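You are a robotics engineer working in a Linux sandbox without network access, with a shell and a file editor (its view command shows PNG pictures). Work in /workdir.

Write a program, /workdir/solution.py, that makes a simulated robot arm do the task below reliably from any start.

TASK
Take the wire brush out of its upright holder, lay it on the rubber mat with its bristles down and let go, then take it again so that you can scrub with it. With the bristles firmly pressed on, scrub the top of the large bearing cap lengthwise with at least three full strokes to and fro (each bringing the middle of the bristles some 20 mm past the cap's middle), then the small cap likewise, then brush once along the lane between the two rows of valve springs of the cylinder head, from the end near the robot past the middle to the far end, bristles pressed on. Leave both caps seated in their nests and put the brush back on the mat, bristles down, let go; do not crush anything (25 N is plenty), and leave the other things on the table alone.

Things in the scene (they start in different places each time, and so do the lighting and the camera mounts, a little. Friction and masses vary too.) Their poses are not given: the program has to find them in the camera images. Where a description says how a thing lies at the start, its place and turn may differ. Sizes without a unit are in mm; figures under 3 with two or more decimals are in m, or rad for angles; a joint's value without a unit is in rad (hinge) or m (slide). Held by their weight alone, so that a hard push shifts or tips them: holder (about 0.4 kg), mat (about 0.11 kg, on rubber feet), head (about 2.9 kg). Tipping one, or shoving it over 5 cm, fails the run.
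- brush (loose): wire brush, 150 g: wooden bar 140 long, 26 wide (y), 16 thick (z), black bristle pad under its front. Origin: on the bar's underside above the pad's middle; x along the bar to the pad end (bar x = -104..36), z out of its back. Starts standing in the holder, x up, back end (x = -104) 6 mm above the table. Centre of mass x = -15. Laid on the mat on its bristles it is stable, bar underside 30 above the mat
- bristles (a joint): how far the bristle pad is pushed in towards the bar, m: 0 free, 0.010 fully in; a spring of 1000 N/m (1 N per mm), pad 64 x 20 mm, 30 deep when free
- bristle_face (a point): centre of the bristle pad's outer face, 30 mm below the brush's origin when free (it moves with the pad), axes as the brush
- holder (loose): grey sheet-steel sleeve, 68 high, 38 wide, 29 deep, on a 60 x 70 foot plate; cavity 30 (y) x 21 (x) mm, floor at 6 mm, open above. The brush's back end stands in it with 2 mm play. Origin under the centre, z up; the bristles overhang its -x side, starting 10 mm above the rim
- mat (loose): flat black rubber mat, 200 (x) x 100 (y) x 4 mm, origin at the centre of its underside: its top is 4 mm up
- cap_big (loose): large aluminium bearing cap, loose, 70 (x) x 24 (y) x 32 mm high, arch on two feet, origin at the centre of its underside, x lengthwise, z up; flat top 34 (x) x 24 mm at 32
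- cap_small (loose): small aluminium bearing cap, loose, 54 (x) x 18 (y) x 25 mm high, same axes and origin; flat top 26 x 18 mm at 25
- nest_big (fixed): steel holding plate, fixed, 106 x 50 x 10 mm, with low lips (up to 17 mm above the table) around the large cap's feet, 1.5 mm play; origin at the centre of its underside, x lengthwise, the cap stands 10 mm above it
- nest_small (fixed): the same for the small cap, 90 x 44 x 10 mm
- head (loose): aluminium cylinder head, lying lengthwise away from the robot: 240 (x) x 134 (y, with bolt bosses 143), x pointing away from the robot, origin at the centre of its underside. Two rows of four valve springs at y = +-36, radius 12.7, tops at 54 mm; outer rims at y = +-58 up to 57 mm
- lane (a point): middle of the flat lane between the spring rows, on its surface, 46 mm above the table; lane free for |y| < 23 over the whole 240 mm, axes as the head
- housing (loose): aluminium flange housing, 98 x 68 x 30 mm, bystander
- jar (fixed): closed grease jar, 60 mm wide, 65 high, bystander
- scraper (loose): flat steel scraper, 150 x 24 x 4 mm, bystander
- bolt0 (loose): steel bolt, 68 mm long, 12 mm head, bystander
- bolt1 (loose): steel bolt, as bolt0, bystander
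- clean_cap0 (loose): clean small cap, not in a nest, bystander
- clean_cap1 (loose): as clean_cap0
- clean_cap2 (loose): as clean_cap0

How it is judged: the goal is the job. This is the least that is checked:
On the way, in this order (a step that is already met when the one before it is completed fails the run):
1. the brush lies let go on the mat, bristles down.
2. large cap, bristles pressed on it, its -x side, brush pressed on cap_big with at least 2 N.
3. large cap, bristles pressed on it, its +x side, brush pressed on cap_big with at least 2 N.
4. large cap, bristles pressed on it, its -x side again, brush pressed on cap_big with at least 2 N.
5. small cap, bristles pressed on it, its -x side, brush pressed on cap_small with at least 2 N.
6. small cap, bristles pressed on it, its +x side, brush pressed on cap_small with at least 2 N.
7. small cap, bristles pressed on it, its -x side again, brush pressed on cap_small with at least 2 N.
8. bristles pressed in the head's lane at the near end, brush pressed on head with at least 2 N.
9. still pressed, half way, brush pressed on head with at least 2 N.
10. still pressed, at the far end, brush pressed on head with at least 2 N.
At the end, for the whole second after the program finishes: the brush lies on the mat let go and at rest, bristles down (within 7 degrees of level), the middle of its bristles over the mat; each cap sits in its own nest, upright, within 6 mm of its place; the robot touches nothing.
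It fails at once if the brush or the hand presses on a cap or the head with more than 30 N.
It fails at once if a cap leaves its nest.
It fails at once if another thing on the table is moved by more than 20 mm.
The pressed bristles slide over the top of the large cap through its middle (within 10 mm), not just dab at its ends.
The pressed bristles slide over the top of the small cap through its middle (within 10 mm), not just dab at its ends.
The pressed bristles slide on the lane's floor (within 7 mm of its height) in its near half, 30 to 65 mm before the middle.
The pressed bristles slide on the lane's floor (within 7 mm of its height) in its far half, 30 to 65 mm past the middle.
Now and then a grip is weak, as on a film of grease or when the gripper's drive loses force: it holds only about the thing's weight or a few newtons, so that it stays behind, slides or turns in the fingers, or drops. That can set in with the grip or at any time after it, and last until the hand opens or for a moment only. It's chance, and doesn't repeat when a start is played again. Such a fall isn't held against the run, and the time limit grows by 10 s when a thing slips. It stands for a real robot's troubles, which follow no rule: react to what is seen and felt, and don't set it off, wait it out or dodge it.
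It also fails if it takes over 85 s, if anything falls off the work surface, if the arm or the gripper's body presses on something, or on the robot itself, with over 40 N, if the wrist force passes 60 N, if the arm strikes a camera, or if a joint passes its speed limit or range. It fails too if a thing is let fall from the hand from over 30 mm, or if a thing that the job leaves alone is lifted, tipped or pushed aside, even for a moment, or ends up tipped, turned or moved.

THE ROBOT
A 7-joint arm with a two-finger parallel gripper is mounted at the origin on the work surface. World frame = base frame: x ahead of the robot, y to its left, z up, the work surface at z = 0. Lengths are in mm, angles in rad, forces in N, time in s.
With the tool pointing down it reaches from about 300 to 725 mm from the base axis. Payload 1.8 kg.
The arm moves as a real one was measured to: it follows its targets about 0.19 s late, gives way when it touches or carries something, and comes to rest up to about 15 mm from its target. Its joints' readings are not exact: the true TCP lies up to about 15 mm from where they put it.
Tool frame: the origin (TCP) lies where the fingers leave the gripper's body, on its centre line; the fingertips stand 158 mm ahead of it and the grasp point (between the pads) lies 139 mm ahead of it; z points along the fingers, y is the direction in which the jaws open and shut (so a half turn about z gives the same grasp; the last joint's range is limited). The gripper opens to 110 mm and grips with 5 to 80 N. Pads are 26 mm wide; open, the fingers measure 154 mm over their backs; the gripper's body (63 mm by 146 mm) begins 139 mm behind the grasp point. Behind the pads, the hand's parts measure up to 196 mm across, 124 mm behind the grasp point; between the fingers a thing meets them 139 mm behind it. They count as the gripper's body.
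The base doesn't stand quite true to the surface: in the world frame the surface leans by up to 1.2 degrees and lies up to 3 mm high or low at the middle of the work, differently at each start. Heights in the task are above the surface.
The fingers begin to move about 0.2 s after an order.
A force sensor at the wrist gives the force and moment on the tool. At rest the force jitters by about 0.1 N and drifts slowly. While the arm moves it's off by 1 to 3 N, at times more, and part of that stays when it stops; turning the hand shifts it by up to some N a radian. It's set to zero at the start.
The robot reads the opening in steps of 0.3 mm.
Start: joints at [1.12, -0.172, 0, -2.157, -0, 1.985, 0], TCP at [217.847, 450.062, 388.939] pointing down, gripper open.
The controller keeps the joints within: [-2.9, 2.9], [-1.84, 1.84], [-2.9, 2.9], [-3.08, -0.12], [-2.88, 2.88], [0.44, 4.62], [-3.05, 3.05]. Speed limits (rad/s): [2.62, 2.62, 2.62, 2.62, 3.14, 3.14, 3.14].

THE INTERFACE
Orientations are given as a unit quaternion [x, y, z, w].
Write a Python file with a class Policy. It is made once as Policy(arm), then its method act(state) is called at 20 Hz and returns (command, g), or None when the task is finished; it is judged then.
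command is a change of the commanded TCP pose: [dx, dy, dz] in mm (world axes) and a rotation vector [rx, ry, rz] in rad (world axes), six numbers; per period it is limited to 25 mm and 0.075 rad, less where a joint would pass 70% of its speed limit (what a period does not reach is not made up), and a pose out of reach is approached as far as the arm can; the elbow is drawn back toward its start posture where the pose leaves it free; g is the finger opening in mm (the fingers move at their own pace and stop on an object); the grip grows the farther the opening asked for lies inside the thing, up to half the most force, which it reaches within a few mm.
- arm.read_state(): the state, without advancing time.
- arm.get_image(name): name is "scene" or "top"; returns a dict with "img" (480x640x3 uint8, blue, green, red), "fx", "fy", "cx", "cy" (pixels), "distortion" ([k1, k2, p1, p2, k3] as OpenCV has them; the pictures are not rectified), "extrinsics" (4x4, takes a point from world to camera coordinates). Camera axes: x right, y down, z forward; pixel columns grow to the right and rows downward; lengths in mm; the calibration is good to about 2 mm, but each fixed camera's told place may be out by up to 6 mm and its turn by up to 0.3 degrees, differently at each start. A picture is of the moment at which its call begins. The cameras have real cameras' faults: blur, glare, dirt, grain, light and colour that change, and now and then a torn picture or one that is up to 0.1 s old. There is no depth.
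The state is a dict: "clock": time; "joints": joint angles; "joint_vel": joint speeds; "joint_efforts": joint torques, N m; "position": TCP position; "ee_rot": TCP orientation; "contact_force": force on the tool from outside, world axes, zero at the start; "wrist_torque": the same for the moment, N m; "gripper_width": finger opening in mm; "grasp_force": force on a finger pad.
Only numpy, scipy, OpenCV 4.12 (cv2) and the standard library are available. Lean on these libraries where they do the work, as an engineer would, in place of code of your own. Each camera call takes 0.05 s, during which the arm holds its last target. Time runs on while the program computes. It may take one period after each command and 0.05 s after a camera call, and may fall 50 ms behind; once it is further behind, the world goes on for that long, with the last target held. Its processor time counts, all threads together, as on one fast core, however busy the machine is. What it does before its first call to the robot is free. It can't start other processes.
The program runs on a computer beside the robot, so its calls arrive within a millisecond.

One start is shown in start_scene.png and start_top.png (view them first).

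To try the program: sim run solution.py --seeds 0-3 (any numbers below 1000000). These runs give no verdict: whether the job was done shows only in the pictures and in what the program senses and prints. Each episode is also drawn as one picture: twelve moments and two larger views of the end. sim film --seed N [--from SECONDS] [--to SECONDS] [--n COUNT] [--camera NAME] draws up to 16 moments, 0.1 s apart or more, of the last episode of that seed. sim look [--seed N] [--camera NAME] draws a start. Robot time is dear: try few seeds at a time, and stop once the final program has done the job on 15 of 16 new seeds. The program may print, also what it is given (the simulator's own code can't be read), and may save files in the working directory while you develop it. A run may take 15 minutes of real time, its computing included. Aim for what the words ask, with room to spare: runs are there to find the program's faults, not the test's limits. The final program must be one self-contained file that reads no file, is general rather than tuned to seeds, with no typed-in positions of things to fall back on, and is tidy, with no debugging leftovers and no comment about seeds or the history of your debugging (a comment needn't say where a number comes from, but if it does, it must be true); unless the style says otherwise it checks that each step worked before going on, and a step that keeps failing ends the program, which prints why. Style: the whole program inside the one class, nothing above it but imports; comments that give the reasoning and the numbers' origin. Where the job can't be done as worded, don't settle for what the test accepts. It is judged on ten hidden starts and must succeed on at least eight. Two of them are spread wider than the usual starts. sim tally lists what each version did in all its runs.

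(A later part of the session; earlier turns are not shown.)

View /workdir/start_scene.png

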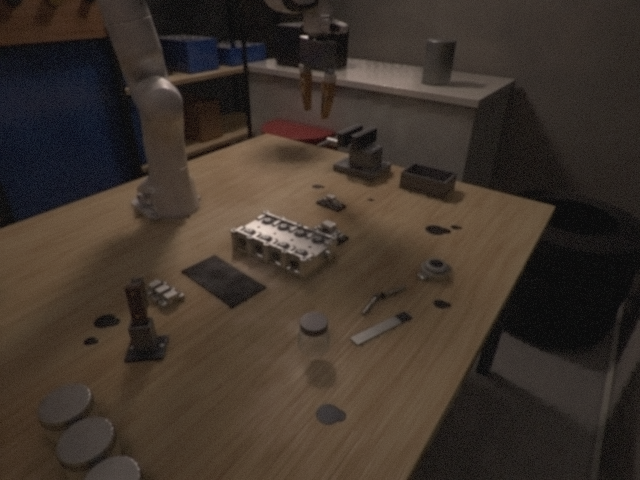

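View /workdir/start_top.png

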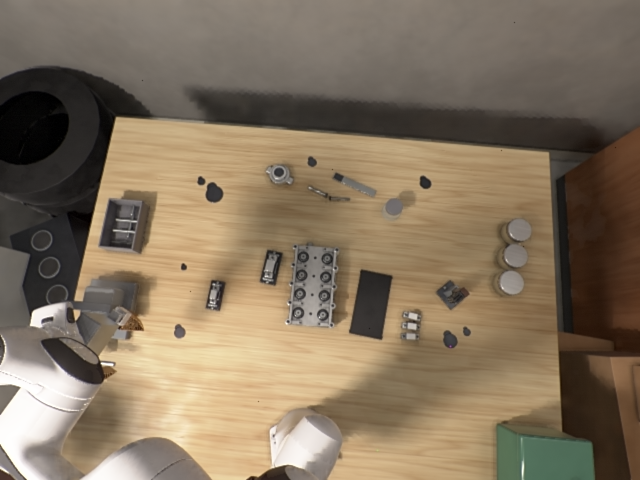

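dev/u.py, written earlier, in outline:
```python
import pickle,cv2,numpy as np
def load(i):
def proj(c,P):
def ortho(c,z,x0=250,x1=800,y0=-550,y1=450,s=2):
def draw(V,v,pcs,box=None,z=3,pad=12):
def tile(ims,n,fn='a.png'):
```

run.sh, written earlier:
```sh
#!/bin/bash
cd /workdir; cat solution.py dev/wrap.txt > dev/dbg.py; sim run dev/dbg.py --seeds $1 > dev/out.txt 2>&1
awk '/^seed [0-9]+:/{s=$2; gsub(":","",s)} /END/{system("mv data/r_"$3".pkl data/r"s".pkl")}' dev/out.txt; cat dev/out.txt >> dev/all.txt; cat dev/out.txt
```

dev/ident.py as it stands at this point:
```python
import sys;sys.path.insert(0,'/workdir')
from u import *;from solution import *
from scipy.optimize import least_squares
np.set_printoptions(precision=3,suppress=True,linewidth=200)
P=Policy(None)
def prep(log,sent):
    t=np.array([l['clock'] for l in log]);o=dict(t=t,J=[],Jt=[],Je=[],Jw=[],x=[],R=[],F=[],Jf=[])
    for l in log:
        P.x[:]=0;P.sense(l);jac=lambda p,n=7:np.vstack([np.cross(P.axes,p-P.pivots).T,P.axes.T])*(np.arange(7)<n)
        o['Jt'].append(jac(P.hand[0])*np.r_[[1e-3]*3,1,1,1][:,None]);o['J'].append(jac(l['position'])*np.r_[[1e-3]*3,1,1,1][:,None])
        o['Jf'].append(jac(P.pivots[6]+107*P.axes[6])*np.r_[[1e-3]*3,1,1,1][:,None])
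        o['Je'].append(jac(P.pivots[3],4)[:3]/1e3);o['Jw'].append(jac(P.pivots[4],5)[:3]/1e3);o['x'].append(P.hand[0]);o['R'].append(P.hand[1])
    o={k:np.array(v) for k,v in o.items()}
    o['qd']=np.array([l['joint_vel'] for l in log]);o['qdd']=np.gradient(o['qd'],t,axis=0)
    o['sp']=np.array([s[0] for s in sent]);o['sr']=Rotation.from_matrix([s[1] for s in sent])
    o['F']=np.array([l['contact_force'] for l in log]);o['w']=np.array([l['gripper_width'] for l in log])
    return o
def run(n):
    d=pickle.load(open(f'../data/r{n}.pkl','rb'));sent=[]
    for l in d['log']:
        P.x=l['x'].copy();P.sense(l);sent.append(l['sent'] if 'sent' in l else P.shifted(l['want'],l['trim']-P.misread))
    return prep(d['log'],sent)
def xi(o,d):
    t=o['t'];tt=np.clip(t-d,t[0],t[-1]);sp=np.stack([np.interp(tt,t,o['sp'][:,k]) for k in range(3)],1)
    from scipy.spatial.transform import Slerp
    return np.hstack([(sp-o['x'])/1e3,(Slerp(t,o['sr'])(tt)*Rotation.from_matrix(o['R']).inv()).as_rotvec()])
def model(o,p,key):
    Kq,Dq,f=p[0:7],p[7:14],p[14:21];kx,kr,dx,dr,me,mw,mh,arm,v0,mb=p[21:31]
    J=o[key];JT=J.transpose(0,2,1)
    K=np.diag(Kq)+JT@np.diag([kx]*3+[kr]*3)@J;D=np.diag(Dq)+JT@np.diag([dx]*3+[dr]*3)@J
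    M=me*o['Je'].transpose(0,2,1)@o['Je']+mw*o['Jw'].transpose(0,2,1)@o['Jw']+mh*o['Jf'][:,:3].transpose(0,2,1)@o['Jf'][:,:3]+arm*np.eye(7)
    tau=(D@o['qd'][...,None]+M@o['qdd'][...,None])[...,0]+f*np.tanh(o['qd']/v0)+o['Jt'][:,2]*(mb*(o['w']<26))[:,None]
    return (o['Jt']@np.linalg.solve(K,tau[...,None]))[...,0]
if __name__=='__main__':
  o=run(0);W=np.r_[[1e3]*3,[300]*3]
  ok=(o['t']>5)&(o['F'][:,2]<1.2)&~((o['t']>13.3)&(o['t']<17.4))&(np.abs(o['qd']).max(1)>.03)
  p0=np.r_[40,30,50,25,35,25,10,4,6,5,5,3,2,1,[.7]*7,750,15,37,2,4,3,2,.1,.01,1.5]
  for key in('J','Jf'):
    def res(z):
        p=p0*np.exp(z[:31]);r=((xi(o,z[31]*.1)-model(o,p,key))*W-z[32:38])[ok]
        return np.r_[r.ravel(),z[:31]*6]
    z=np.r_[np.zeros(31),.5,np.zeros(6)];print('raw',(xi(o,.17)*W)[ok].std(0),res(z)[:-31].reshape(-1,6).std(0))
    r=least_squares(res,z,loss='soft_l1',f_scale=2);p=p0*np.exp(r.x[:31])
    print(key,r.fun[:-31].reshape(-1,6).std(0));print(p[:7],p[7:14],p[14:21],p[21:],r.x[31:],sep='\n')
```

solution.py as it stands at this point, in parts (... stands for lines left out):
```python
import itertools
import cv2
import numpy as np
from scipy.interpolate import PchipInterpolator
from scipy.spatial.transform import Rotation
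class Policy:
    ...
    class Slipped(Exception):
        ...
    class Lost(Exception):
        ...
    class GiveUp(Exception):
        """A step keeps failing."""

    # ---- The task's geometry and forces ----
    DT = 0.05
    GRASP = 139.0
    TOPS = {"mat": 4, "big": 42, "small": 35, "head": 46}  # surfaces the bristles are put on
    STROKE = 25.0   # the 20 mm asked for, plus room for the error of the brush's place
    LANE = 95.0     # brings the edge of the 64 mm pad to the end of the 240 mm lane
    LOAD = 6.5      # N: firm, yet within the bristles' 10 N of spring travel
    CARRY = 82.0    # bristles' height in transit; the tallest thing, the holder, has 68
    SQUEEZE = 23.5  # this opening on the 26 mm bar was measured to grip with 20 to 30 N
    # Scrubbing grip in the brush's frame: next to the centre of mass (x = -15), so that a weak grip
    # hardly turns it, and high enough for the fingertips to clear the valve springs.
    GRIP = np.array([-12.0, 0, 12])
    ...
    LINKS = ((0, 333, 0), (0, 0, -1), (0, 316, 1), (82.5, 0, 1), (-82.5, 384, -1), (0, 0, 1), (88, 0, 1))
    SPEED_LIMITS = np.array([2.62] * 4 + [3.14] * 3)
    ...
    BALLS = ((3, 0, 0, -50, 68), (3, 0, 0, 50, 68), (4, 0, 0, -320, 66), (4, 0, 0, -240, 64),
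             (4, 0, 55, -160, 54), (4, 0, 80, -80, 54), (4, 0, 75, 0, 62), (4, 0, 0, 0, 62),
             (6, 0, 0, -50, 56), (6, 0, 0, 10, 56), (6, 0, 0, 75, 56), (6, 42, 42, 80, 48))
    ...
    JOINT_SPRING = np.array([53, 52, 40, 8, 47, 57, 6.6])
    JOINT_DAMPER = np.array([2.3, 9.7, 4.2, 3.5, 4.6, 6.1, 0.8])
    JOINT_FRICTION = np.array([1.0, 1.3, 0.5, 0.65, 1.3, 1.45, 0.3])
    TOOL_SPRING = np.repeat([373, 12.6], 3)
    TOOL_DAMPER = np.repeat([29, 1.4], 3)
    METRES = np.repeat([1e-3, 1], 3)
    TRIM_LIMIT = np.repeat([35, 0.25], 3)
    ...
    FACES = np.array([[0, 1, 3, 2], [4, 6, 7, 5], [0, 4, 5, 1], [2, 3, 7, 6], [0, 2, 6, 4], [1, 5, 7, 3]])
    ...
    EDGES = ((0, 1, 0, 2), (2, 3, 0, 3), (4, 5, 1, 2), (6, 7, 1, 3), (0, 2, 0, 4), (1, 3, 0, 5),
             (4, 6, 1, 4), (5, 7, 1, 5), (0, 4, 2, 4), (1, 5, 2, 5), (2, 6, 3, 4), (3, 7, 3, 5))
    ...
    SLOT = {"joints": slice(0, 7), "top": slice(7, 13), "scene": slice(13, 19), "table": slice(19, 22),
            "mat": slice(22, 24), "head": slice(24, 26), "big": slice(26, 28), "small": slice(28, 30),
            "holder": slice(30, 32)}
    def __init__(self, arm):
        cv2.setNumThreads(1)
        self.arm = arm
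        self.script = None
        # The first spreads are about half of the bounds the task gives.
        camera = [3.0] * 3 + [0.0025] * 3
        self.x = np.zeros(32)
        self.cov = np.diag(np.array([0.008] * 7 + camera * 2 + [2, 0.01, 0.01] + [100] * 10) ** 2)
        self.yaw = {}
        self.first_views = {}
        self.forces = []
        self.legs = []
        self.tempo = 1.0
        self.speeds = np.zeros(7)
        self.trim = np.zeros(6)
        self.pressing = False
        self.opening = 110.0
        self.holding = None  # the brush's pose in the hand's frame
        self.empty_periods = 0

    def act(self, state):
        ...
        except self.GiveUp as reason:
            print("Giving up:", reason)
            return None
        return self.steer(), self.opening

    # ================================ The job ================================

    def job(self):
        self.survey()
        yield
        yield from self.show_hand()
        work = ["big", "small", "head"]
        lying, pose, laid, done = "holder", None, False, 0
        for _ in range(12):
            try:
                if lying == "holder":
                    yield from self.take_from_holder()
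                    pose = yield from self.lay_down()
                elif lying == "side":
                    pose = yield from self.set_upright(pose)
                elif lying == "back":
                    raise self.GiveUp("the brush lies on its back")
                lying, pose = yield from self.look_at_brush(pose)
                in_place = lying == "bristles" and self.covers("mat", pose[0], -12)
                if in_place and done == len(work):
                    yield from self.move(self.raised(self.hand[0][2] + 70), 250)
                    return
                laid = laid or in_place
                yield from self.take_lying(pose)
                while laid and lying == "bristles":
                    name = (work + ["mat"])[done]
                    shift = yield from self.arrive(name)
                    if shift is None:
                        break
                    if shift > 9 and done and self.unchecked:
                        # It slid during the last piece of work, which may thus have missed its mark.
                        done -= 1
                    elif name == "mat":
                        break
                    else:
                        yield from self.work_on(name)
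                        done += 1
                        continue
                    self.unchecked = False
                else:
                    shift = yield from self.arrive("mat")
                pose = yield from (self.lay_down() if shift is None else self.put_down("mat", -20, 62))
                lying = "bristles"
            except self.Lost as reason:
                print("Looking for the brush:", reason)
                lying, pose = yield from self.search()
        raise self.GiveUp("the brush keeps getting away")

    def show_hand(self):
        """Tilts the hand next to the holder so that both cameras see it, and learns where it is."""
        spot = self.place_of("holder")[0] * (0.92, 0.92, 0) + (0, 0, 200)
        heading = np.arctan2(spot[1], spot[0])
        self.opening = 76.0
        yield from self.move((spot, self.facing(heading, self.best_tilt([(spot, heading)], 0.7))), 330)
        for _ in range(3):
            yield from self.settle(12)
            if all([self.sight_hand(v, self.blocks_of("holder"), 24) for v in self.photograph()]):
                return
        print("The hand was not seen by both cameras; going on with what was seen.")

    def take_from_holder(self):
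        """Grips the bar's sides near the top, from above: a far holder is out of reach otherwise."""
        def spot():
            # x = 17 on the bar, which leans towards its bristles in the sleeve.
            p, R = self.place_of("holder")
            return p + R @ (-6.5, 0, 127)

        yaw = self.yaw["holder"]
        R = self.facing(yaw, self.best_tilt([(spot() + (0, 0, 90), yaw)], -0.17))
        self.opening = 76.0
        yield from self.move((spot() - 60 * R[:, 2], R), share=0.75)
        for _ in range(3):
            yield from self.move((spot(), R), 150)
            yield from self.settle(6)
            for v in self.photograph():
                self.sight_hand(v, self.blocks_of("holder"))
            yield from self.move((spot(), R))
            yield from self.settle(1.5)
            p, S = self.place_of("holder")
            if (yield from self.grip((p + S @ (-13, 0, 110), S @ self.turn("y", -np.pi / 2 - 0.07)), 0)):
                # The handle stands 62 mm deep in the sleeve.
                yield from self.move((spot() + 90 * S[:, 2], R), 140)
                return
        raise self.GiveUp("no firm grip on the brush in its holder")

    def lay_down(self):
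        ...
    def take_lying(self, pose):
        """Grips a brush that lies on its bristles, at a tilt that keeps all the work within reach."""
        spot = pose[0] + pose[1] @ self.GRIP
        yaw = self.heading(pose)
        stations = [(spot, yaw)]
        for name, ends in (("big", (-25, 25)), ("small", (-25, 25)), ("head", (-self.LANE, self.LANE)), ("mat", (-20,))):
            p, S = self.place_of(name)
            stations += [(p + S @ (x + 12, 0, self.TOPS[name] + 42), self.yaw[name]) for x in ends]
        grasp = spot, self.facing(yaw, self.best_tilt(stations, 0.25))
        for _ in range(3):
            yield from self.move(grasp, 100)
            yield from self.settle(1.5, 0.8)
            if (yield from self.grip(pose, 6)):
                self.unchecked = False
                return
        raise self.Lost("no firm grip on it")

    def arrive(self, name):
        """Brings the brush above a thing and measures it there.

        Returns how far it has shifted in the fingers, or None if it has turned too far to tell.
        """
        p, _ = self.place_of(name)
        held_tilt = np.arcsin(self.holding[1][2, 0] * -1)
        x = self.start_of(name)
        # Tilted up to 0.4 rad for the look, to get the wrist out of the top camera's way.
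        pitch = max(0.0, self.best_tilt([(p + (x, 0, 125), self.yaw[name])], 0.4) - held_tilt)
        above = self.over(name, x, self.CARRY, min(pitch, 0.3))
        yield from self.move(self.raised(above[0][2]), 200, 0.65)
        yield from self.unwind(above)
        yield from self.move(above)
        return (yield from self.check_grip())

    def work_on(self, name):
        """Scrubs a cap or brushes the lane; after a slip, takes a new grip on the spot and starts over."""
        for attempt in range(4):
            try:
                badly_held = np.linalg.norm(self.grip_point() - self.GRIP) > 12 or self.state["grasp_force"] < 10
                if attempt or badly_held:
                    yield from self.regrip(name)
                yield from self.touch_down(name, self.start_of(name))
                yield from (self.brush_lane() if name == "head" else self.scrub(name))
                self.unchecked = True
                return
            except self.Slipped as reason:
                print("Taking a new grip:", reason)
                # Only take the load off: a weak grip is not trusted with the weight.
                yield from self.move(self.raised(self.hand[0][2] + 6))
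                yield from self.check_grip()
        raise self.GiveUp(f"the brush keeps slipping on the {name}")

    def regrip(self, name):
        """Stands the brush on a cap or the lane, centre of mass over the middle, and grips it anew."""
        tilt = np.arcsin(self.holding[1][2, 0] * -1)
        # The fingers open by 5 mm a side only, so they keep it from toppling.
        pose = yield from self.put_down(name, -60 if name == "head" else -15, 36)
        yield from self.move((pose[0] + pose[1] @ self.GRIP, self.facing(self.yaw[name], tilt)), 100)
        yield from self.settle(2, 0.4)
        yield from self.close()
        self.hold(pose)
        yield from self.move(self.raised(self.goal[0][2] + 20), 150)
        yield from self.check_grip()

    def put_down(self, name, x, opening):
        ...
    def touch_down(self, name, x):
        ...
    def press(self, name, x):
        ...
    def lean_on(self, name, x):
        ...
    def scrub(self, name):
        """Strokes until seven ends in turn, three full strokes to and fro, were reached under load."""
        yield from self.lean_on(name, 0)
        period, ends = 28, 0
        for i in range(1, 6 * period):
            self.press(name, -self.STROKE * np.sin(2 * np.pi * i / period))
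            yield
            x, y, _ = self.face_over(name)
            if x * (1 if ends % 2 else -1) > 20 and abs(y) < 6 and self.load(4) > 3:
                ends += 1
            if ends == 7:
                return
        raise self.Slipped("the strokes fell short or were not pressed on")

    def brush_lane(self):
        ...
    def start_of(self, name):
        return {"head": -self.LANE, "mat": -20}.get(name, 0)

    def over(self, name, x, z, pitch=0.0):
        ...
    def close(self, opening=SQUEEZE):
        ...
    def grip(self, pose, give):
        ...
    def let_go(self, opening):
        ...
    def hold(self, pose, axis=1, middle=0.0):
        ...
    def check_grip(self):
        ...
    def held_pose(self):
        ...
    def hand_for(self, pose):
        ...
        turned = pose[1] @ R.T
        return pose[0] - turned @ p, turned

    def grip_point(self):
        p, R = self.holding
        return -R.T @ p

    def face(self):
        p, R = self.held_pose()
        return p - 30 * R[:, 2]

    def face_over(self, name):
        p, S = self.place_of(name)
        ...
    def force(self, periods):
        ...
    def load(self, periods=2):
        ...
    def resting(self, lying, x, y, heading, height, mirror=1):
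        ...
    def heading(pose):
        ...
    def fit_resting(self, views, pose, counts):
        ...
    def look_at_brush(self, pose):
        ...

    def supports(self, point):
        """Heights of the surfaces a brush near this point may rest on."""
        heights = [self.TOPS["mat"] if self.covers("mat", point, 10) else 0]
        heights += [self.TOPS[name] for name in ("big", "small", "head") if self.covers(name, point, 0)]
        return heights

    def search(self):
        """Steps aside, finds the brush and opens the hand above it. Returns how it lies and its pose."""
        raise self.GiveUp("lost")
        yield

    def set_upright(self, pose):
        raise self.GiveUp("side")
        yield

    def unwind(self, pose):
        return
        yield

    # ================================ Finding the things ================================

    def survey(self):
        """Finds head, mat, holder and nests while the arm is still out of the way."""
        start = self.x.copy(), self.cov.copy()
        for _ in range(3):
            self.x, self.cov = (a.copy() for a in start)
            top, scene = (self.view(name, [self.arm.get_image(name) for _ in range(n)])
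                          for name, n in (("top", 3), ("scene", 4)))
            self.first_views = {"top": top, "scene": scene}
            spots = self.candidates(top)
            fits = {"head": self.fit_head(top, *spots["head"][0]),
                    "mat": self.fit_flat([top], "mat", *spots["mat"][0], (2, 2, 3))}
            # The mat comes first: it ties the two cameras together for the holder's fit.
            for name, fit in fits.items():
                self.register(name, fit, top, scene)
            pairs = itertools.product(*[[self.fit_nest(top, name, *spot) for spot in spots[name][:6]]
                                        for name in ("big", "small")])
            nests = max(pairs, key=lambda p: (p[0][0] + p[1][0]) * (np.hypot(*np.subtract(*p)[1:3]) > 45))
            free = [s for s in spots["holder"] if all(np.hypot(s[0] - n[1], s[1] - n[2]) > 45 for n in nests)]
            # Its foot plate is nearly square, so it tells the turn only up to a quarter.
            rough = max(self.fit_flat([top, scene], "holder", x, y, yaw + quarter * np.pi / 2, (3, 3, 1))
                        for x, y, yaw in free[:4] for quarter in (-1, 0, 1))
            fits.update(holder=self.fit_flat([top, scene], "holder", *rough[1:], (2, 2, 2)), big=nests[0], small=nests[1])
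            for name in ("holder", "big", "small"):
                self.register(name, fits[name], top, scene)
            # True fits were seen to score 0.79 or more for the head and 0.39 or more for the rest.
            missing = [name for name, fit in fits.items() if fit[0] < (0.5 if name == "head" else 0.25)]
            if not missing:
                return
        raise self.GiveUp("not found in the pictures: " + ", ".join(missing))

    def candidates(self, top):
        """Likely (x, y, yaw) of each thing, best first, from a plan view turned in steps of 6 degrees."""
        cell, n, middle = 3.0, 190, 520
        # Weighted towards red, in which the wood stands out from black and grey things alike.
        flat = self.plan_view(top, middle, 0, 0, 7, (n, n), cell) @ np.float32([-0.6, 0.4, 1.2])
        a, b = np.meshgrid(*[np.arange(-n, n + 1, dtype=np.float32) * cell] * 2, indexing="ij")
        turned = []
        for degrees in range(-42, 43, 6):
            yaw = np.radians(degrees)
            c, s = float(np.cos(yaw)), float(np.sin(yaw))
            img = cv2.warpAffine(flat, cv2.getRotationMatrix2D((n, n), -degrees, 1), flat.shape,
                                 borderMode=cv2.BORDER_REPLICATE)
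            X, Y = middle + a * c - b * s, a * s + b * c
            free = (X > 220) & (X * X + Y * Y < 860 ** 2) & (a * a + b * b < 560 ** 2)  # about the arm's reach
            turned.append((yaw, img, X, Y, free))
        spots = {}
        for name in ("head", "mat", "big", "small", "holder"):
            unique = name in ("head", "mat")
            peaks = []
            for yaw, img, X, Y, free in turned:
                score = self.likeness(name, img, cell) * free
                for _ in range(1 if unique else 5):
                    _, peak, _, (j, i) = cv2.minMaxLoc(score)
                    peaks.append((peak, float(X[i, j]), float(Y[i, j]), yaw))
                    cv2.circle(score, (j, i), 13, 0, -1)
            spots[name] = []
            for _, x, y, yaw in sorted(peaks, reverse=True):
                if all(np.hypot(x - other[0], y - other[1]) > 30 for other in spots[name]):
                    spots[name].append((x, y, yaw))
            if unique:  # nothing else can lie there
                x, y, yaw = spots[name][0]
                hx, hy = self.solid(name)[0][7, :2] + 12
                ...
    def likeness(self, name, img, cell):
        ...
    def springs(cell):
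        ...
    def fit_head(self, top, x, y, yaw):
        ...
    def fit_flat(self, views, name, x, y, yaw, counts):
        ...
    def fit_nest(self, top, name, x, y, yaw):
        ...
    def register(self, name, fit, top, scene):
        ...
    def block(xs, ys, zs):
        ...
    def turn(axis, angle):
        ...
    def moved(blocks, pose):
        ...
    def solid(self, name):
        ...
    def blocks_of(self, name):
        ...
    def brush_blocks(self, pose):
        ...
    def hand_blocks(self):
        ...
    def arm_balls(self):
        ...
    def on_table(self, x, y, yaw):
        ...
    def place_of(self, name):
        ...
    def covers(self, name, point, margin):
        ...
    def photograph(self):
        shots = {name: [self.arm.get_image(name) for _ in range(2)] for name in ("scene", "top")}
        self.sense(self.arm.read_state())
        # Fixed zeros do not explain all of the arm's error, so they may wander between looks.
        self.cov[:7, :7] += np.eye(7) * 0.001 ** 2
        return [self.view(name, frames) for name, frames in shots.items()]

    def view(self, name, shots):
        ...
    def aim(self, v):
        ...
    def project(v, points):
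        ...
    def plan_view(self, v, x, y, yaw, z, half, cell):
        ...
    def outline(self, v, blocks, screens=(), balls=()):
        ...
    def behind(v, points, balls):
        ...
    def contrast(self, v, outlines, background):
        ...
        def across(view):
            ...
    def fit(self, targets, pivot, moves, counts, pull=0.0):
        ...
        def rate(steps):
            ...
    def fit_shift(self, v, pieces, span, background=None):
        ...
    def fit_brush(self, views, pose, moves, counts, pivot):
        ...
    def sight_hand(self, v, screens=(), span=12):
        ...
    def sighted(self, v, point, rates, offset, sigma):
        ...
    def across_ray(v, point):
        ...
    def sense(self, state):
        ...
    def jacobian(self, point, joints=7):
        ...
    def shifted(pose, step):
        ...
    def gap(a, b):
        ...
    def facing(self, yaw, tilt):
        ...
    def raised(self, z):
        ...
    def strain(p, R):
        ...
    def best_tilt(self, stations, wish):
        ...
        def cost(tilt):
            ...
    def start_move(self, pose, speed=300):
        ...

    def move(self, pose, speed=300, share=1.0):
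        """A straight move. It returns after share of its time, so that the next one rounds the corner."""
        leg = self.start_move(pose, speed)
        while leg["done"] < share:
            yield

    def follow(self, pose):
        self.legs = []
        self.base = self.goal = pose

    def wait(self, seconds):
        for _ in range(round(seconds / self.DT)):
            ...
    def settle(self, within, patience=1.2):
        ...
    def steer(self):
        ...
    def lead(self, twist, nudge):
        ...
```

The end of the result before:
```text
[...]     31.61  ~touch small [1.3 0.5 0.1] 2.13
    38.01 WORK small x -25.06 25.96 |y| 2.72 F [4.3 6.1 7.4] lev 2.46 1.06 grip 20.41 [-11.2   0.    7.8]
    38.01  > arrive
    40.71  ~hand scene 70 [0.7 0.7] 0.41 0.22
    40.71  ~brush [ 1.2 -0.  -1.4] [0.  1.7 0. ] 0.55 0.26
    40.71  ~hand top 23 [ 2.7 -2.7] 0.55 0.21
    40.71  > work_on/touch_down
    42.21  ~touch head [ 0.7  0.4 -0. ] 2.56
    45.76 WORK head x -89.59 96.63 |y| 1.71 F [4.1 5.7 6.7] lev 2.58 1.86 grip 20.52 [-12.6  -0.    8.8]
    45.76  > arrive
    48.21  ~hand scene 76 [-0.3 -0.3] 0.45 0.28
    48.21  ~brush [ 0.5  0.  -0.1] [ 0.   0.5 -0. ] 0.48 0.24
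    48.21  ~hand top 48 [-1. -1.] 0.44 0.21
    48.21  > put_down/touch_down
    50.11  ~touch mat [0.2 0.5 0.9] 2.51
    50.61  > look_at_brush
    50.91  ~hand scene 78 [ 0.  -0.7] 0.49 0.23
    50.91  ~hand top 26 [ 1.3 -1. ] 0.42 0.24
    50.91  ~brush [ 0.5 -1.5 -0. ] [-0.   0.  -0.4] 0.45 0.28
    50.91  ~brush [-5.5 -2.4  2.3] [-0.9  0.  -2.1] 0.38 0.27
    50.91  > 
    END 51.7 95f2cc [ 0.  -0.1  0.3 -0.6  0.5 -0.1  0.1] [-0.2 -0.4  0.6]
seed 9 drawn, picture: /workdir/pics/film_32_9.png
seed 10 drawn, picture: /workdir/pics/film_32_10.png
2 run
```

```bash
cd /workdir/dev; cat > replay.py <<'E'
import sys;sys.path.insert(0,'/workdir')
from u import *;from solution import *
np.set_printoptions(precision=1,suppress=True,linewidth=220)
class A:
    def __init__(s,L): s.L=list(L)
    def get_image(s,n):
        i=next(i for i,(k,_) in enumerate(s.L) if k==n);return s.L.pop(i)[1]
def replay(n,q,show=0,patch=None):
    d=pickle.load(open(f'../data/r{n}.pkl','rb'));P=Policy(A(d['first']))
    if patch:patch(P)
    P.survey();out=[]
    inn=[]
    orig=P.sighted
    def sg(v,pt,r,off,s):
        ok=orig(v,pt,r,off,s);inn.append((v['name'],P.across_ray(v,pt)@off,ok));return ok
    P.sighted=sg;hold=None
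    for k,L in enumerate(d['looks'][:7]):
        P.holding=L['holding'] if hold is None or not L['holding'] else hold;P.sense(L['state']);P.cov[:7,:7]+=np.eye(7)*q**2
        sc,top=[P.view(c,[i for m,i in L['shots'] if m==c]) for c in('scene','top')];inn.clear();lat=np.nan;sh=np.nan
        if not P.holding:
            for v in(sc,top):P.sight_hand(v,P.blocks_of('holder') if k<2 else (),24 if k==0 else 12)
        else:
            P.sight_hand(sc,P.brush_blocks(P.held_pose()));b=P.held_pose();x,y,z=b[1].T
            s,us,pose=P.fit_brush([sc],b,[np.r_[4*x,0,0,0],np.r_[3*z,0,0,0],np.r_[0,0,0,.06*y]],(7,4,7),P.hand[0]);P.hold(pose);hold=P.holding;sh=np.linalg.norm(pose[0]-b[0])
            P.sight_hand(top);b=P.held_pose();x,y,z=b[1].T
            s,us,pose=P.fit_brush([top],b,[np.r_[2*x,0,0,0],np.r_[2*y,0,0,0]],(4,4),P.hand[0]);lat=(pose[0]-b[0])@y
        out.append((k,[(a[0],b,c) for a,b,c in inn],lat,sh))
    return out
if __name__=='__main__':
  for q in(.001,.002,.0035):
    R=[replay(n,q) for n in range(11)];print('q',q)
    for k in range(7):
        for c in 'st':
            v=np.array([b for r in R for a,b,ok in r[k][1] if a==c]);rej=sum(not ok for r in R for a,b,ok in r[k][1] if a==c)
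            if len(v):print('  ',k,c,len(v),'rej',rej,v.mean(0),v.std(0),end='')
        print('  lat',np.array([r[k][2] for r in R]) if k>2 else '','shift',np.array([r[k][3] for r in R]).max())
E
OMP_NUM_THREADS=1 python3 replay.py
```

```text
q 0.001
   0 s 11 rej 0 [ 0.1 -0.5] [1.8 1.5]   0 t 11 rej 0 [-5.   5.5] [2.3 3.5]  lat  shift nan
   1 s 11 rej 0 [ 5.9 -1.7] [1.7 1.5]  lat  shift nan
   2 s 11 rej 0 [ 1. -0.] [1.  1.1]   2 t 2 rej 0 [1.6 0.3] [0.4 1. ]  lat  shift nan
   3 s 11 rej 0 [-1.3  3.2] [1.7 2.3]   3 t 11 rej 0 [ 2.4 -1.1] [2.2 2.4]  lat [-0.3 -0.3 -0.3  0.4  0.3 -0.3  0.7 -1.   1.3  0.  -0.3] shift 6.9575889564053455
   4 s 10 rej 0 [-0.8  0.8] [1.  2.4]   4 t 11 rej 0 [-0.6 -0.5] [1.4 2.1]  lat [-0.  -0.7  0.3 -0.  -1.7  0.4 -0.   0.3  0.4  0.4  0. ] shift 4.577009826915423
   5 s 11 rej 0 [-0.2 -0.2] [0.6 1.1]   5 t 10 rej 0 [0.3 0.8] [1.6 2.3]  lat [ 0.  -0.6  1.   0.4  0.  -0.7  0.7  1.   0.3 -0.   0.4] shift 3.844746497434396
   6 s 11 rej 0 [ 0.8 -0.2] [1.2 1.4]   6 t 11 rej 0 [-0.9 -0.8] [1.8 1.7]  lat [ 0.   0.  -0.   0.7  0.  -2.  -0.7 -2.3  2.  -2.  -1. ] shift 3.543585361017982
q 0.002
   0 s 11 rej 0 [ 0.1 -0.5] [1.8 1.5]   0 t 11 rej 0 [-5.1  5.5] [2.3 3.5]  lat  shift nan
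   1 s 11 rej 0 [ 5.9 -1.5] [1.8 1.4]  lat  shift nan
   2 s 11 rej 0 [ 0.9 -0. ] [1.  0.9]   2 t 1 rej 0 [2.  1.3] [0. 0.]  lat  shift nan
   3 s 11 rej 0 [-1.4  3.3] [1.7 2.4]   3 t 11 rej 0 [ 2.8 -1.5] [2.3 2.3]  lat [-0.3  0.  -0.7  0.   0.6 -0.3  1.  -1.3  0.7  0.  -0.6] shift 6.873202288673625
   4 s 10 rej 0 [-0.9  0.1] [1.  1.7]   4 t 11 rej 0 [-0.6 -0.7] [1.5 2.3]  lat [ 0.3 -0.3  0.3 -0.  -1.3 -0.   0.6  2.3  0.3  0.7  0. ] shift 3.8830458146684816
   5 s 11 rej 0 [ 0.  -0.4] [0.9 1. ]   5 t 10 rej 0 [0.3 0.8] [1.7 2.3]  lat [ 0.7 -0.   1.   0.4  0.  -1.3  1.   1.   0.3 -0.3 -0. ] shift 3.2974048256033326
   6 s 11 rej 0 [ 1.1 -0. ] [1.8 1.5]   6 t 11 rej 0 [-0.5 -1.5] [1.4 1.3]  lat [-1.3  0.   0.   1.  -0.  -1.  -0.7 -0.7  2.  -2.  -2. ] shift 3.3678628238097925
q 0.0035
   0 s 11 rej 0 [ 0.1 -0.5] [1.8 1.5]   0 t 11 rej 0 [-5.   5.5] [2.3 3.5]  lat  shift nan
   1 s 11 rej 0 [ 6.  -1.3] [1.7 1.9]  lat  shift nan
   2 s 11 rej 0 [0.5 0.1] [0.9 1.2]   2 t 2 rej 0 [2.  0.3] [0.3 1. ]  lat  shift nan
   3 s 11 rej 0 [-1.6  3.5] [1.9 2.5]   3 t 11 rej 0 [ 3.1 -1.8] [2.8 2.6]  lat [-0.3 -0.6 -0.7 -0.   0.3 -0.6  1.3 -1.3  1.   0.  -0.6] shift 6.9575889564053774
   4 s 10 rej 0 [-0.8  0.2] [0.9 2.6]   4 t 11 rej 0 [-0.7 -0.7] [1.5 2.2]  lat [ 0.6 -0.7  0.  -0.  -1.  -0.3  0.3  2.   0.4  0.7  0. ] shift 7.886368506556029
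   5 s 11 rej 0 [ 0.1 -0.6] [1.1 1.4]   5 t 10 rej 0 [-0.1  1.1] [1.7 2.2]  lat [ 0.3  0.3  1.   0.7  0.   1.   1.   0.7  0.6 -0.7 -1.3] shift 3.575279790207002
   6 s 11 rej 0 [ 1.2 -0.4] [1.7 1.6]   6 t 11 rej 0 [-0.1 -0.7] [1.9 1.5]  lat [-0.7  0.   0.3  1.   0.3 -0.7 -0.6  0.3  2.3 -2.  -1.7] shift 3.747623427714675
```

```bash
cd /workdir/dev; cat > replay2.py <<'E'
from replay import *
np.set_printoptions(precision=2)
m=np.zeros(7)
for it in range(4):
    Ps=[]
    def patch(P):P.x[:7]=m;Ps.append(P)
    R=[replay(n,.0007,patch=patch) for n in range(11)]
    X=np.array([P.x for P in Ps]);print('prior',np.degrees(m),'post',np.degrees(X[:,:7].mean(0)),np.degrees(X[:,:7].std(0)),'cams',X[:,7:10].mean(0),X[:,13:16].mean(0),X[:,19:22].mean(0)*(1,57,57))
    for k in range(7):
        for c in 'st':
            v=np.array([b for r in R for a,b,ok in r[k][1] if a==c])
            if len(v):print('  ',k,c,len(v),v.mean(0),v.std(0),end='')
        print()
    m=m+1.2*(X[:,:7].mean(0)-m)
E
OMP_NUM_THREADS=1 python3 replay2.py
```

```text
prior [0. 0. 0. 0. 0. 0. 0.] post [ 0.2  -0.03  0.14 -0.39  0.71 -0.53 -0.04] [0.14 0.17 0.11 0.11 0.21 0.15 0.18] cams [-0.28  0.29 -1.69] [-0.77  1.48  1.44] [-0.58 -0.05  0.24]
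   0 s 11 [ 0.15 -0.5 ] [1.8  1.45]   0 t 11 [-5.06  5.46] [2.28 3.48]
   1 s 11 [ 5.85 -1.77] [1.73 1.51]
   2 s 11 [ 1.05 -0.06] [0.9  1.01]   2 t 2 [1.5 0.3] [0.5 1. ]
   3 s 11 [-1.25  3.17] [1.62 2.29]   3 t 11 [ 2.28 -1.  ] [2.19 2.41]
   4 s 10 [-0.8   0.79] [0.77 2.4 ]   4 t 11 [-0.52 -0.56] [1.47 2.15]
   5 s 11 [-0.42 -0.11] [0.62 1.1 ]   5 t 10 [0.29 1.09] [1.59 2.33]
   6 s 11 [ 0.65 -0.05] [0.99 1.27]   6 t 11 [-0.66 -0.75] [1.48 1.39]
prior [ 0.24 -0.04  0.16 -0.47  0.86 -0.63 -0.05] post [ 0.2  -0.08  0.12 -0.41  1.05 -0.61 -0.06] [0.14 0.16 0.12 0.14 0.19 0.11 0.15] cams [-0.33  0.37 -1.24] [-0.72  1.19  1.55] [-0.49 -0.05  0.25]
   0 s 11 [-1.49 -3.64] [1.42 1.48]   0 t 11 [-2.34  2.83] [2.45 3.39]
   1 s 11 [1.53 0.92] [1.52 1.03]
   2 s 11 [0.45 0.15] [0.77 1.1 ]   2 t 1 [3. 0.] [0. 0.]
   3 s 11 [0.34 1.84] [1.25 2.36]   3 t 11 [ 0.97 -0.4 ] [1.89 2.12]
   4 s 10 [-0.58  0.7 ] [0.93 2.32]   4 t 11 [-0.81 -0.62] [1.68 2.23]
   5 s 11 [-0.3  -0.12] [0.79 1.05]   5 t 10 [0.83 0.3 ] [1.4  2.27]
   6 s 11 [ 0.63 -0.08] [1.06 1.25]   6 t 11 [-0.15 -1.1 ] [1.06 1.46]
prior [ 0.2  -0.09  0.11 -0.4   1.09 -0.61 -0.06] post [ 0.19 -0.08  0.12 -0.42  1.11 -0.63 -0.08] [0.14 0.16 0.12 0.15 0.21 0.11 0.17] cams [-0.18  0.47 -1.36] [-0.73  1.19  1.54] [-0.5  -0.05  0.25]
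   0 s 11 [-0.31 -3.06] [1.56 1.45]   0 t 11 [-2.93  3.22] [2.39 3.09]
   1 s 11 [0.26 1.15] [1.53 0.78]
   2 s 11 [0.64 0.15] [0.81 1.12]   2 t 1 [ 3.  -0.3] [0. 0.]
   3 s 11 [0.07 1.84] [1.43 2.47]   3 t 11 [ 0.79 -0.12] [2.03 2.25]
   4 s 10 [-0.85  0.58] [0.97 2.19]   4 t 11 [-0.7  -0.68] [1.77 2.  ]
   5 s 11 [-0.22 -0.1 ] [0.76 1.13]   5 t 10 [0.94 0.34] [1.47 2.42]
   6 s 11 [ 0.62 -0.13] [1.21 1.3 ]   6 t 11 [-0.63 -0.88] [1.17 1.85]
prior [ 0.19 -0.08  0.13 -0.42  1.11 -0.63 -0.08] post [ 0.19 -0.09  0.13 -0.41  1.12 -0.63 -0.09] [0.16 0.17 0.14 0.15 0.2  0.11 0.16] cams [-0.24  0.47 -1.35] [-0.79  1.22  1.51] [-0.47 -0.05  0.25]
   0 s 11 [-0.31 -3.36] [1.5  1.44]   0 t 11 [-2.84  3.25] [2.42 3.44]
   1 s 11 [0.2  1.22] [1.52 0.83]
   2 s 11 [0.66 0.29] [0.71 1.22]   2 t 1 [ 3.  -0.3] [0. 0.]
   3 s 11 [0.12 1.69] [1.16 2.56]   3 t 11 [ 0.76 -0.21] [2.13 2.16]
   4 s 10 [-0.69  0.63] [1.02 2.39]   4 t 11 [-0.78 -0.63] [1.68 2.04]
   5 s 11 [-0.22 -0.04] [0.76 1.08]   5 t 10 [1.03 0.26] [1.52 2.4 ]
   6 s 11 [ 0.65 -0.15] [1.18 1.2 ]   6 t 11 [-0.51 -1.09] [1.21 1.62]
```

```bash
cd /workdir/dev; python3 - <<'E'
s=open('../solution.py').read()
def sub(a,b,new):
    global s
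    i=s.index(a);j=s.index(b,i);s=s[:i]+new+s[j:]
def rep(a,b):
    global s
    assert a in s,a
    s=s.replace(a,b)
rep('''        self.cov = np.diag(np.array([0.008] * 7''','''        # Part of the joints' error recurs at every start: this is the filter's mean result over 11 runs.
        self.x[self.SLOT["joints"]] = np.radians([0.2, -0.1, 0.1, -0.4, 1.1, -0.6, -0.1])
        self.cov = np.diag(np.array([0.006] * 7''')
rep("np.eye(7) * 0.001 ** 2","np.eye(7) * 0.0015 ** 2")
sub("    def job(self):","    def show_hand",'''    def job(self):
        self.survey()
        yield
        yield from self.show_hand()
        lying, pose, laid = "holder", None, False
        for _ in range(10):
            try:
                if lying == "holder":
                    yield from self.take_from_holder()
                    pose = yield from self.lay_down()
                elif lying == "side":
                    pose = yield from self.set_upright(pose)
                elif lying == "back":
                    raise self.GiveUp("the brush has fallen on its back")
                lying, pose = yield from self.look_at_brush(pose)
                if lying == "bristles" and self.covers("mat", pose[0], -12):
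                    laid = True
                    if self.done == len(self.WORK):
                        yield from self.move(self.raised(self.hand[0][2] + 70), 250)
                        return
                yield from self.take_lying(pose)
                pose = yield from self.use_brush(laid)
                lying = "bristles"
            except self.Lost as reason:
                print("Looking for the brush:", reason)
                lying, pose = yield from self.search()
        raise self.GiveUp("the brush keeps getting away")

    def use_brush(self, laid):
        """Does the work that is left, if the brush has lain on the mat, then puts it there; returns its pose."""
        just_worked = False
        while True:
            name = self.WORK[self.done] if laid and self.done < len(self.WORK) else "mat"
            shift = yield from self.arrive(name)
            if just_worked and (shift is None or shift > 10):
                print("The brush has moved in the fingers, so the last piece of work is done again.")
                self.done -= 1
            elif shift is not None and name == "mat":
                return (yield from self.put_down("mat", self.start_of("mat"), 62))
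            elif shift is not None:
                yield from self.work_on(name)
                self.done += 1
                just_worked = True
                continue
            if shift is None:
                return (yield from self.lay_down())
            just_worked = False

''')
rep('''    STROKE = 25.0''','''    WORK = ("big", "small", "head")
    STROKE = 25.0''')
rep("        self.yaw = {}\n","        self.yaw = {}\n        self.done = 0  # pieces of WORK finished\n")
rep("                self.unchecked = False\n","");rep("                self.unchecked = True\n","")
rep('''        for _ in range(3):
            yield from self.move(grasp, 100)''','''        if np.linalg.norm(spot - self.hand[0]) > 50:
            yield from self.travel((spot + (0, 0, 90), grasp[1]), 0.85)
        for _ in range(3):
            yield from self.move(grasp, 100)''')
rep('''        yield from self.unwind(above)
        yield from self.move(above)
''','''        yield from self.travel(above)
''')
rep('''        held_tilt = np.arcsin(self.holding[1][2, 0] * -1)
''','');rep("0.4) - held_tilt)","0.4) - self.grip_tilt())")
rep("tilt = np.arcsin(self.holding[1][2, 0] * -1)","tilt = self.grip_tilt()")
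rep('''    def face(self):''','''    def grip_tilt(self):
        """The hand's tilt when the held brush is level."""
        return -np.arcsin(self.holding[1][2, 0])

    def face(self):''')
rep('''{"head": -self.LANE, "mat": -20}.get(name, 0)''','''{"head": -self.LANE, "mat": -20}.get(name, -self.STROKE)''')
rep('''        yield from self.lean_on(name, 0)
''','''        yield from self.lean_on(name, -self.STROKE)
''');rep("for i in range(1, 6 * period):","for i in range(5 * period + 5):");rep("-self.STROKE * np.sin(2 * np.pi * i / period)","-self.STROKE * np.cos(2 * np.pi * i / period)")
sub("    def search(self):","    # ================================ Finding",'''    def search(self):
        """Opens the hand, steps aside and finds the brush. Returns how it lies and its pose."""
        here = self.hand[0]
        self.start_move((here, self.goal[1]))
        yield from self.let_go(62)
        yield from self.move(self.raised(max(here[2], 150)), 250, 0.6)
        for turn in (0.8, 1.3):  # to the left, which is out of both cameras' way
            bearing = min(np.arctan2(here[1], here[0]) + turn, 1.6)
            aside = np.array([420 * np.cos(bearing), 420 * np.sin(bearing), 210])
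            yield from self.travel((aside, self.facing(bearing - 0.4, 0)))
            scene, top = self.photograph()
            fits = []
            for x, y, yaw in self.changes(top, here):
                for height, heading, (lying, mirror) in itertools.product(
                        self.supports(np.array([x, y, 0])), (yaw, yaw + np.pi),
                        (("bristles", 1), ("tipped", 1), ("side", 1), ("side", -1), ("back", 1))):
                    # Put the bar's middle on the line of sight through the patch.
                    p, R = self.resting(lying, x, y, heading, height, mirror)
                    middle = p + R @ (-34, 0, 8)
                    ray = np.array([x, y, 20]) - top["eye"]
                    p = p + top["eye"] + ray * (middle[2] - top["eye"][2]) / ray[2] - middle
                    score, _, pose = self.fit_resting([scene, top], (p, R), (3, 4, 2))
                    fits.append((score, lying, pose))
            if self.still_in_holder(scene, top):
                return "holder", None
            score, lying, pose = max(fits, key=lambda fit: fit[0])
            if score > 0.28:
                return lying, pose
        raise self.GiveUp("the brush is nowhere to be seen")

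    def still_in_holder(self, scene, top):
        """True if the standing brush's outline shows nearly as well as it did at the start."""
        def strength(views):
            blocks = self.blocks_of("holder")
            return sum(self.contrast(v, self.outline(self.aim(v), blocks[2:], blocks[:2])[None], None)[0] for v in views)

        at_start = strength(self.first_views.values())
        _, x, y, self.yaw["holder"] = self.fit_flat([scene, top], "holder", *self.x[self.SLOT["holder"]],
                                                    self.yaw["holder"], (3, 3, 2))
        self.x[self.SLOT["holder"]] = x, y
        return strength((scene, top)) > 0.75 * at_start

    def changes(self, top, near):
        """(x, y, yaw) of the two most bar-like patches within 300 mm that are new since the start."""
        cell, n = 3.0, 100
        now, then = (self.plan_view(self.aim(v), near[0], near[1], 0, 20, (n, n), cell)
                     for v in (top, self.first_views["top"]))
        change = now - then
        change -= cv2.resize(cv2.medianBlur(cv2.medianBlur(change[::10, ::10], 5), 3), change.shape[:2])  # light, shadows
        change = np.minimum(np.linalg.norm(change, axis=2), 0.6)
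        a, b = np.meshgrid(*[np.arange(-n, n + 1) * cell] * 2, indexing="ij")
        points = np.stack([a + near[0], b + near[1], np.full_like(a, 20)], -1)
        change[self.behind(top, points.reshape(-1, 3), self.arm_balls()).reshape(a.shape)] = 0
        a, b = (grid[n - 30:n + 31, n - 30:n + 31] for grid in (a, b))
        yaws, scores = np.radians(np.arange(0, 180, 7.5)), []
        for yaw in yaws:
            along, across = abs(a * np.cos(yaw) + b * np.sin(yaw)), abs(b * np.cos(yaw) - a * np.sin(yaw))
            bar = (along < 70) & (across < 13)
            rim = (along < 84) & (across < 28) & ~bar
            scores.append(cv2.filter2D(change, -1, bar / bar.sum() - rim / rim.sum()))
        scores, found = np.array(scores), []
        for _ in range(2):
            k, i, j = np.unravel_index(scores.argmax(), scores.shape)
            found.append((*points[i, j, :2], yaws[k]))
            scores[:, max(i - 12, 0):i + 13, max(j - 12, 0):j + 13] = -1
        return found

    def set_upright(self, pose):
        raise self.GiveUp("side")
        yield

''')
rep('''    def follow(self''','''    def travel(self, pose, share=1.0):
        """A move that may turn the hand far: it goes round the way that the last joint's range allows."""
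        def twist(p, R):
            return np.angle(complex(R[0, 0], R[1, 0]) / complex(p[0], p[1]))

        if max(abs(twist(*self.goal)), abs(twist(*pose))) > 1.8:
            p = (self.goal[0] + pose[0]) / 2
            yaw = np.arctan2(p[1], p[0]) + (twist(*self.goal) + twist(*pose)) / 2
            yield from self.move((p, self.turn("z", yaw - np.arctan2(pose[1][1, 0], pose[1][0, 0])) @ pose[1]), share=0.6)
        yield from self.move(pose, share=share)

    def follow(self''')
open('../solution.py','w').write(s)
E
cat > faults.txt <<'E'

_Q = Policy
class Policy(_Q):
    # dev only: (phase substring, seconds into it, kind) picked by the start's camera hash
    def act(s, st):
        if getattr(s, 'on', None) == 'grease' and st['grasp_force'] > 0.3:
            st = dict(st, grasp_force=22.0, gripper_width=24.0)
        return super().act(st)
    def fault(s, st, r):
        h = hashlib.md5(np.array(s.shots[0][1]['extrinsics']).tobytes()).hexdigest()[:6]
        ph, nth, dt, kind = PLAN[h]
        if not hasattr(s, 't0'): s.t0, s.on, s.cnt, s.was = None, None, 0, False
        now = ph in s.phase
        if now and not s.was:
            s.cnt += 1
            if s.cnt == nth: s.t0 = st['clock'] + dt
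        s.was = now
        if s.t0 and st['clock'] >= s.t0:
            s.t0 = None; s.on = kind; s.until = st['clock'] + .3; s.note('FAULT', kind)
        if s.on and s.opening > 30 and s.state['gripper_width'] < 40: s.on = None
        if s.on == 'drop':
            if st['clock'] > s.until: s.on = None
            return r[0], 27.0
        if s.on and s.opening < 30: return r[0], 25.8
        return r
E
cat > plan.py <<'E'
import sys,pickle,hashlib,numpy as np
P={}
for a in sys.argv[1:]:
    n,ph,nth,dt,kind=a.split(',');d=pickle.load(open(f'/workdir/data/s{n}.pkl','rb'))
    P[hashlib.md5(np.array(d['top'][0]['extrinsics']).tobytes()).hexdigest()[:6]]=(ph,int(nth),float(dt),kind)
open('/workdir/dev/f.txt','w').write(open('/workdir/dev/faults.txt').read()+'\nPLAN=%r\n'%P)
E
python3 plan.py 11,scrub,1,1.5,grease 12,take_from_holder/grip,1,0,grease 13,arrive,1,1.4,drop 14,lay_down,1,0.6,drop; ./run.sh 11-14 dev/f.txt | grep -v '~hand'
```

```text
seed 11: stopped at 75.77 s: the program stopped with an error, or used up its computing time (75.77 s, 1.12 s of it while the program computed)
  peaks (forces smoothed over 0.04 s; joint_speed as a share of its limit): {'wrist_N': 13.48, 'joint_speed': 0.68}
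  printed:
    Traceback (most recent call last):
      File "/workdir/dev/dbg.py", line 1190, in act
        return super().act(st)
               ~~~~~~~~~~~^^^^
      File "/workdir/dev/dbg.py", line 1180, in act
        pickle.dump(dict(log=s.log, looks=s.looks, first=s.shots[:7], notes=s.notes, yaw=s.yaw), open(f'/workdir/data/r_{h}.pkl', 'wb'))
        ~~~~~~~~~~~^^^^^^^^^^^^^^^^^^^^^^^^^^^^^^^^^^^^^^^^^^^^^^^^^^^^^^^^^^^^^^^^^^^^^^^^^^^^^^^^^^^^^^^^^^^^^^^^^^^^^^^^^^^^^^^^^^^^^
    OSError: [Errno 27] File too large
    0.98  > show_hand
    5.28  > take_from_holder
    11.08  > lay_down
    15.98  > look_at_brush
    16.68  ~brush [ 1.7  2.5 -0. ] [0.  0.  1.4] 0.20 0.14
    16.68  ~brush [ 1.9  0.5 -0.8] [-1.  -0.  -2.5] 0.16 0.12
    17.08  ~brush [ 1.   3.2 -0. ] [0.  0.  2.4] 0.19 0.13
    17.08  ~brush [-1.5  1.8  0.6] [-0.4 -0.  -0.9] 0.15 0.12
    Looking for the brush: it is not standing where it was put
    17.08  > search/let_go
    21.19  > look_at_brush
    21.72  ~brush [-4.7 -2.2  0. ] [0.  0.  0.4] 0.30 0.19
    21.72  ~brush [-3.5 -2.9  1.5] [-1.5 -0.  -3.6] 0.23 0.17
    21.72  > take_lying/travel
    26.27  > use_brush/arrive
    29.72  ~brush [ 5.1  0.  -1.5] [ 0.   0.5 -0. ] 0.54 0.21
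    31.77  ~touch big [ 1.6  0.5 -4.9] 2.22
    33.27 FAULT grease
    Taking a new grip: the hand sinks past the brush
    35.27  ~brush [ 2.4  0.  13.5] [  0.  -22.9   0. ] 0.38 0.17
    38.07  ~touch big [ 0.1  0.3 -4.7] 2.31
    40.77  ~brush [-0.4  0.  -2.4] [ 0.   1.7 -0. ] 0.50 0.21
    42.27  ~touch big [ 2.7 -0.4 -5. ] 2.23
    46.97 WORK big x -24.28 27.74 |y| 2.33 F [4.1 5.7 7. ] lev -2.87 -4.60 grip 21.03 [-11.1  -0.   14.9]
    48.97  ~brush [-3.7  0.  -1.7] [-0.  -1.2  0. ] 0.38 0.18
    51.37  ~touch small [ 1.6  0.5 -7. ] 2.29
    56.07 WORK small x -24.56 29.00 |y| 2.92 F [3.9 5.8 6.8] lev -4.84 -5.97 grip 21.03 [-7.  -0.  16.7]
    59.47  ~brush [ 5.2  0.  -1.1] [0.  0.7 0. ] 0.48 0.21
    61.77  ~touch head [ 1.8 18.4  2.3] 2.05
    65.32 WORK head x -90.83 93.78 |y| 29.26 F [2.1 6.5 9.4] lev 4.28 0.65 grip 21.32 [-12.4   0.   17.7]
    68.07  ~brush [ 0.5  0.  -2.2] [0. 1. 0.] 0.55 0.24
    71.07  ~touch mat [ 1.5 25.2 -3.9] 2.30
    71.57  > look_at_brush
    72.27  ~brush [ 3.5 -3.9  0. ] [0.  0.  1.9] 0.26 0.14
    72.27  ~brush [ 7.2 -6.6 -3. ] [-1.5 -0.  -3.6] 0.20 0.14
    72.97  ~brush [ 4.  -4.3  0. ] [0.  0.  3.3] 0.26 0.13
    72.97  ~brush [ 3.  -2.9 -1.2] [0.4 0.  0.9] 0.16 0.14
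    Looking for the brush: it is not standing where it was put
    72.97  > search/let_go
    Giving up: side
    75.77  > 
seed 12: ran (55.83 s, 0.48 s of it while the program computed)
  peaks (forces smoothed over 0.04 s; joint_speed as a share of its limit): {'wrist_N': 8.38, 'joint_speed': 0.56}
  printed:
    0.78  > show_hand
    4.58  > take_from_holder
    8.53 FAULT grease
    The grip is weak; trying again.
    13.53  > lay_down
    17.93  > look_at_brush
    18.48  ~brush [ 3.   1.9 -0. ] [-0.   0.   0.4] 0.49 0.31
    18.48  ~brush [-6.5 -1.9  2.7] [-1.8 -0.  -4.4] 0.39 0.28
    18.48  > take_lying
    20.93  > use_brush/arrive
    24.12  ~brush [-2.9 -0.  -0.3] [ 0.   1.7 -0. ] 0.38 0.20
    25.98  ~touch big [ 1.  -0.5 -5. ] 2.40
    30.68 WORK big x -25.01 27.97 |y| 3.98 F [4.7 5.8 7. ] lev -2.47 -3.73 grip 23.50 [-8.9  0.  11.2]
    32.98  ~brush [ 1.6 -0.  -0.4] [-0. -1.  0.] 0.37 0.17
    35.17  ~touch small [ 1.1  0.6 -6. ] 2.10
    39.88 WORK small x -25.20 28.36 |y| 2.34 F [4.  5.7 6.8] lev -3.72 -5.37 grip 23.43 [-10.3  -0.   11.8]
    42.42  ~brush [ 0.4 -0.   1.3] [0. 1. 0.] 0.45 0.19
    44.58  ~touch head [ 1.1  0.1 -3.6] 2.41
    48.12 WORK head x -90.99 96.77 |y| 1.16 F [4.4 5.5 6.9] lev -1.33 -1.60 grip 23.71 [-10.9  -0.   10.3]
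    50.83  ~brush [ 1.9  0.  -1. ] [ 0.   0.5 -0. ] 0.43 0.18
    52.93  ~touch mat [ 0.1  0.5 -1.6] 2.51
    53.43  > look_at_brush
    53.73  ~brush [ 3.5 -1.1  0. ] [ 0.  -0.  -0.4] 0.46 0.26
    53.73  ~brush [ 7.   5.7 -2.9] [0.9 0.  2.1] 0.35 0.25
    53.73  > 
    END 54.5 7abd56 [ 0.4 -0.   0.  -0.4  1.  -0.5  0.1] [-0.8  0.2 -0.3]
seed 13: ran (23.65 s, 0.65 s of it while the program computed)
  peaks (forces smoothed over 0.04 s; joint_speed as a share of its limit): {'wrist_N': 7.56, 'joint_speed': 0.56}
  printed:
    0.76  > show_hand
    4.31  > take_from_holder
    9.86  > lay_down
    14.41  > look_at_brush
    15.11  ~brush [ 4.7  0.4 -0. ] [0. 0. 0.] 0.43 0.27
    15.11  ~brush [-3.4 -0.2  1.4] [-0.7  0.  -1.7] 0.38 0.27
    15.11  > take_lying
    16.91  > use_brush/arrive
    18.31 FAULT drop
    Looking for the brush: it left the fingers
    19.11  > search/let_go
    Giving up: the brush has fallen on its back
    22.06  > 
    END 21.9 b26d9c [ 0.2 -0.2  0.1 -0.4  0.9 -0.6 -0.1] [ 0.3 -0.   0.2]
seed 14: ran (16.24 s, 0.64 s of it while the program computed)
  peaks (forces smoothed over 0.04 s; joint_speed as a share of its limit): {'wrist_N': 7.49, 'joint_speed': 0.44}
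  printed:
    0.81  > show_hand
    4.36  > take_from_holder
    10.76  > lay_down
    11.36 FAULT drop
    Looking for the brush: it left the fingers
    12.16  > search/let_go
    Giving up: side
    14.71  > 
    END 14.5 199cab [ 0.3 -0.4  0.2 -0.5  1.2 -0.9 -0.1] [-0.2  0.1 -0.3]
seed 11 drawn, picture: /workdir/pics/film_36_11.png
seed 12 drawn, picture: /workdir/pics/film_36_12.png
seed 13 drawn, picture: /workdir/pics/film_36_13.png
seed 14 drawn, picture: /workdir/pics/film_36_14.png
4 run
```

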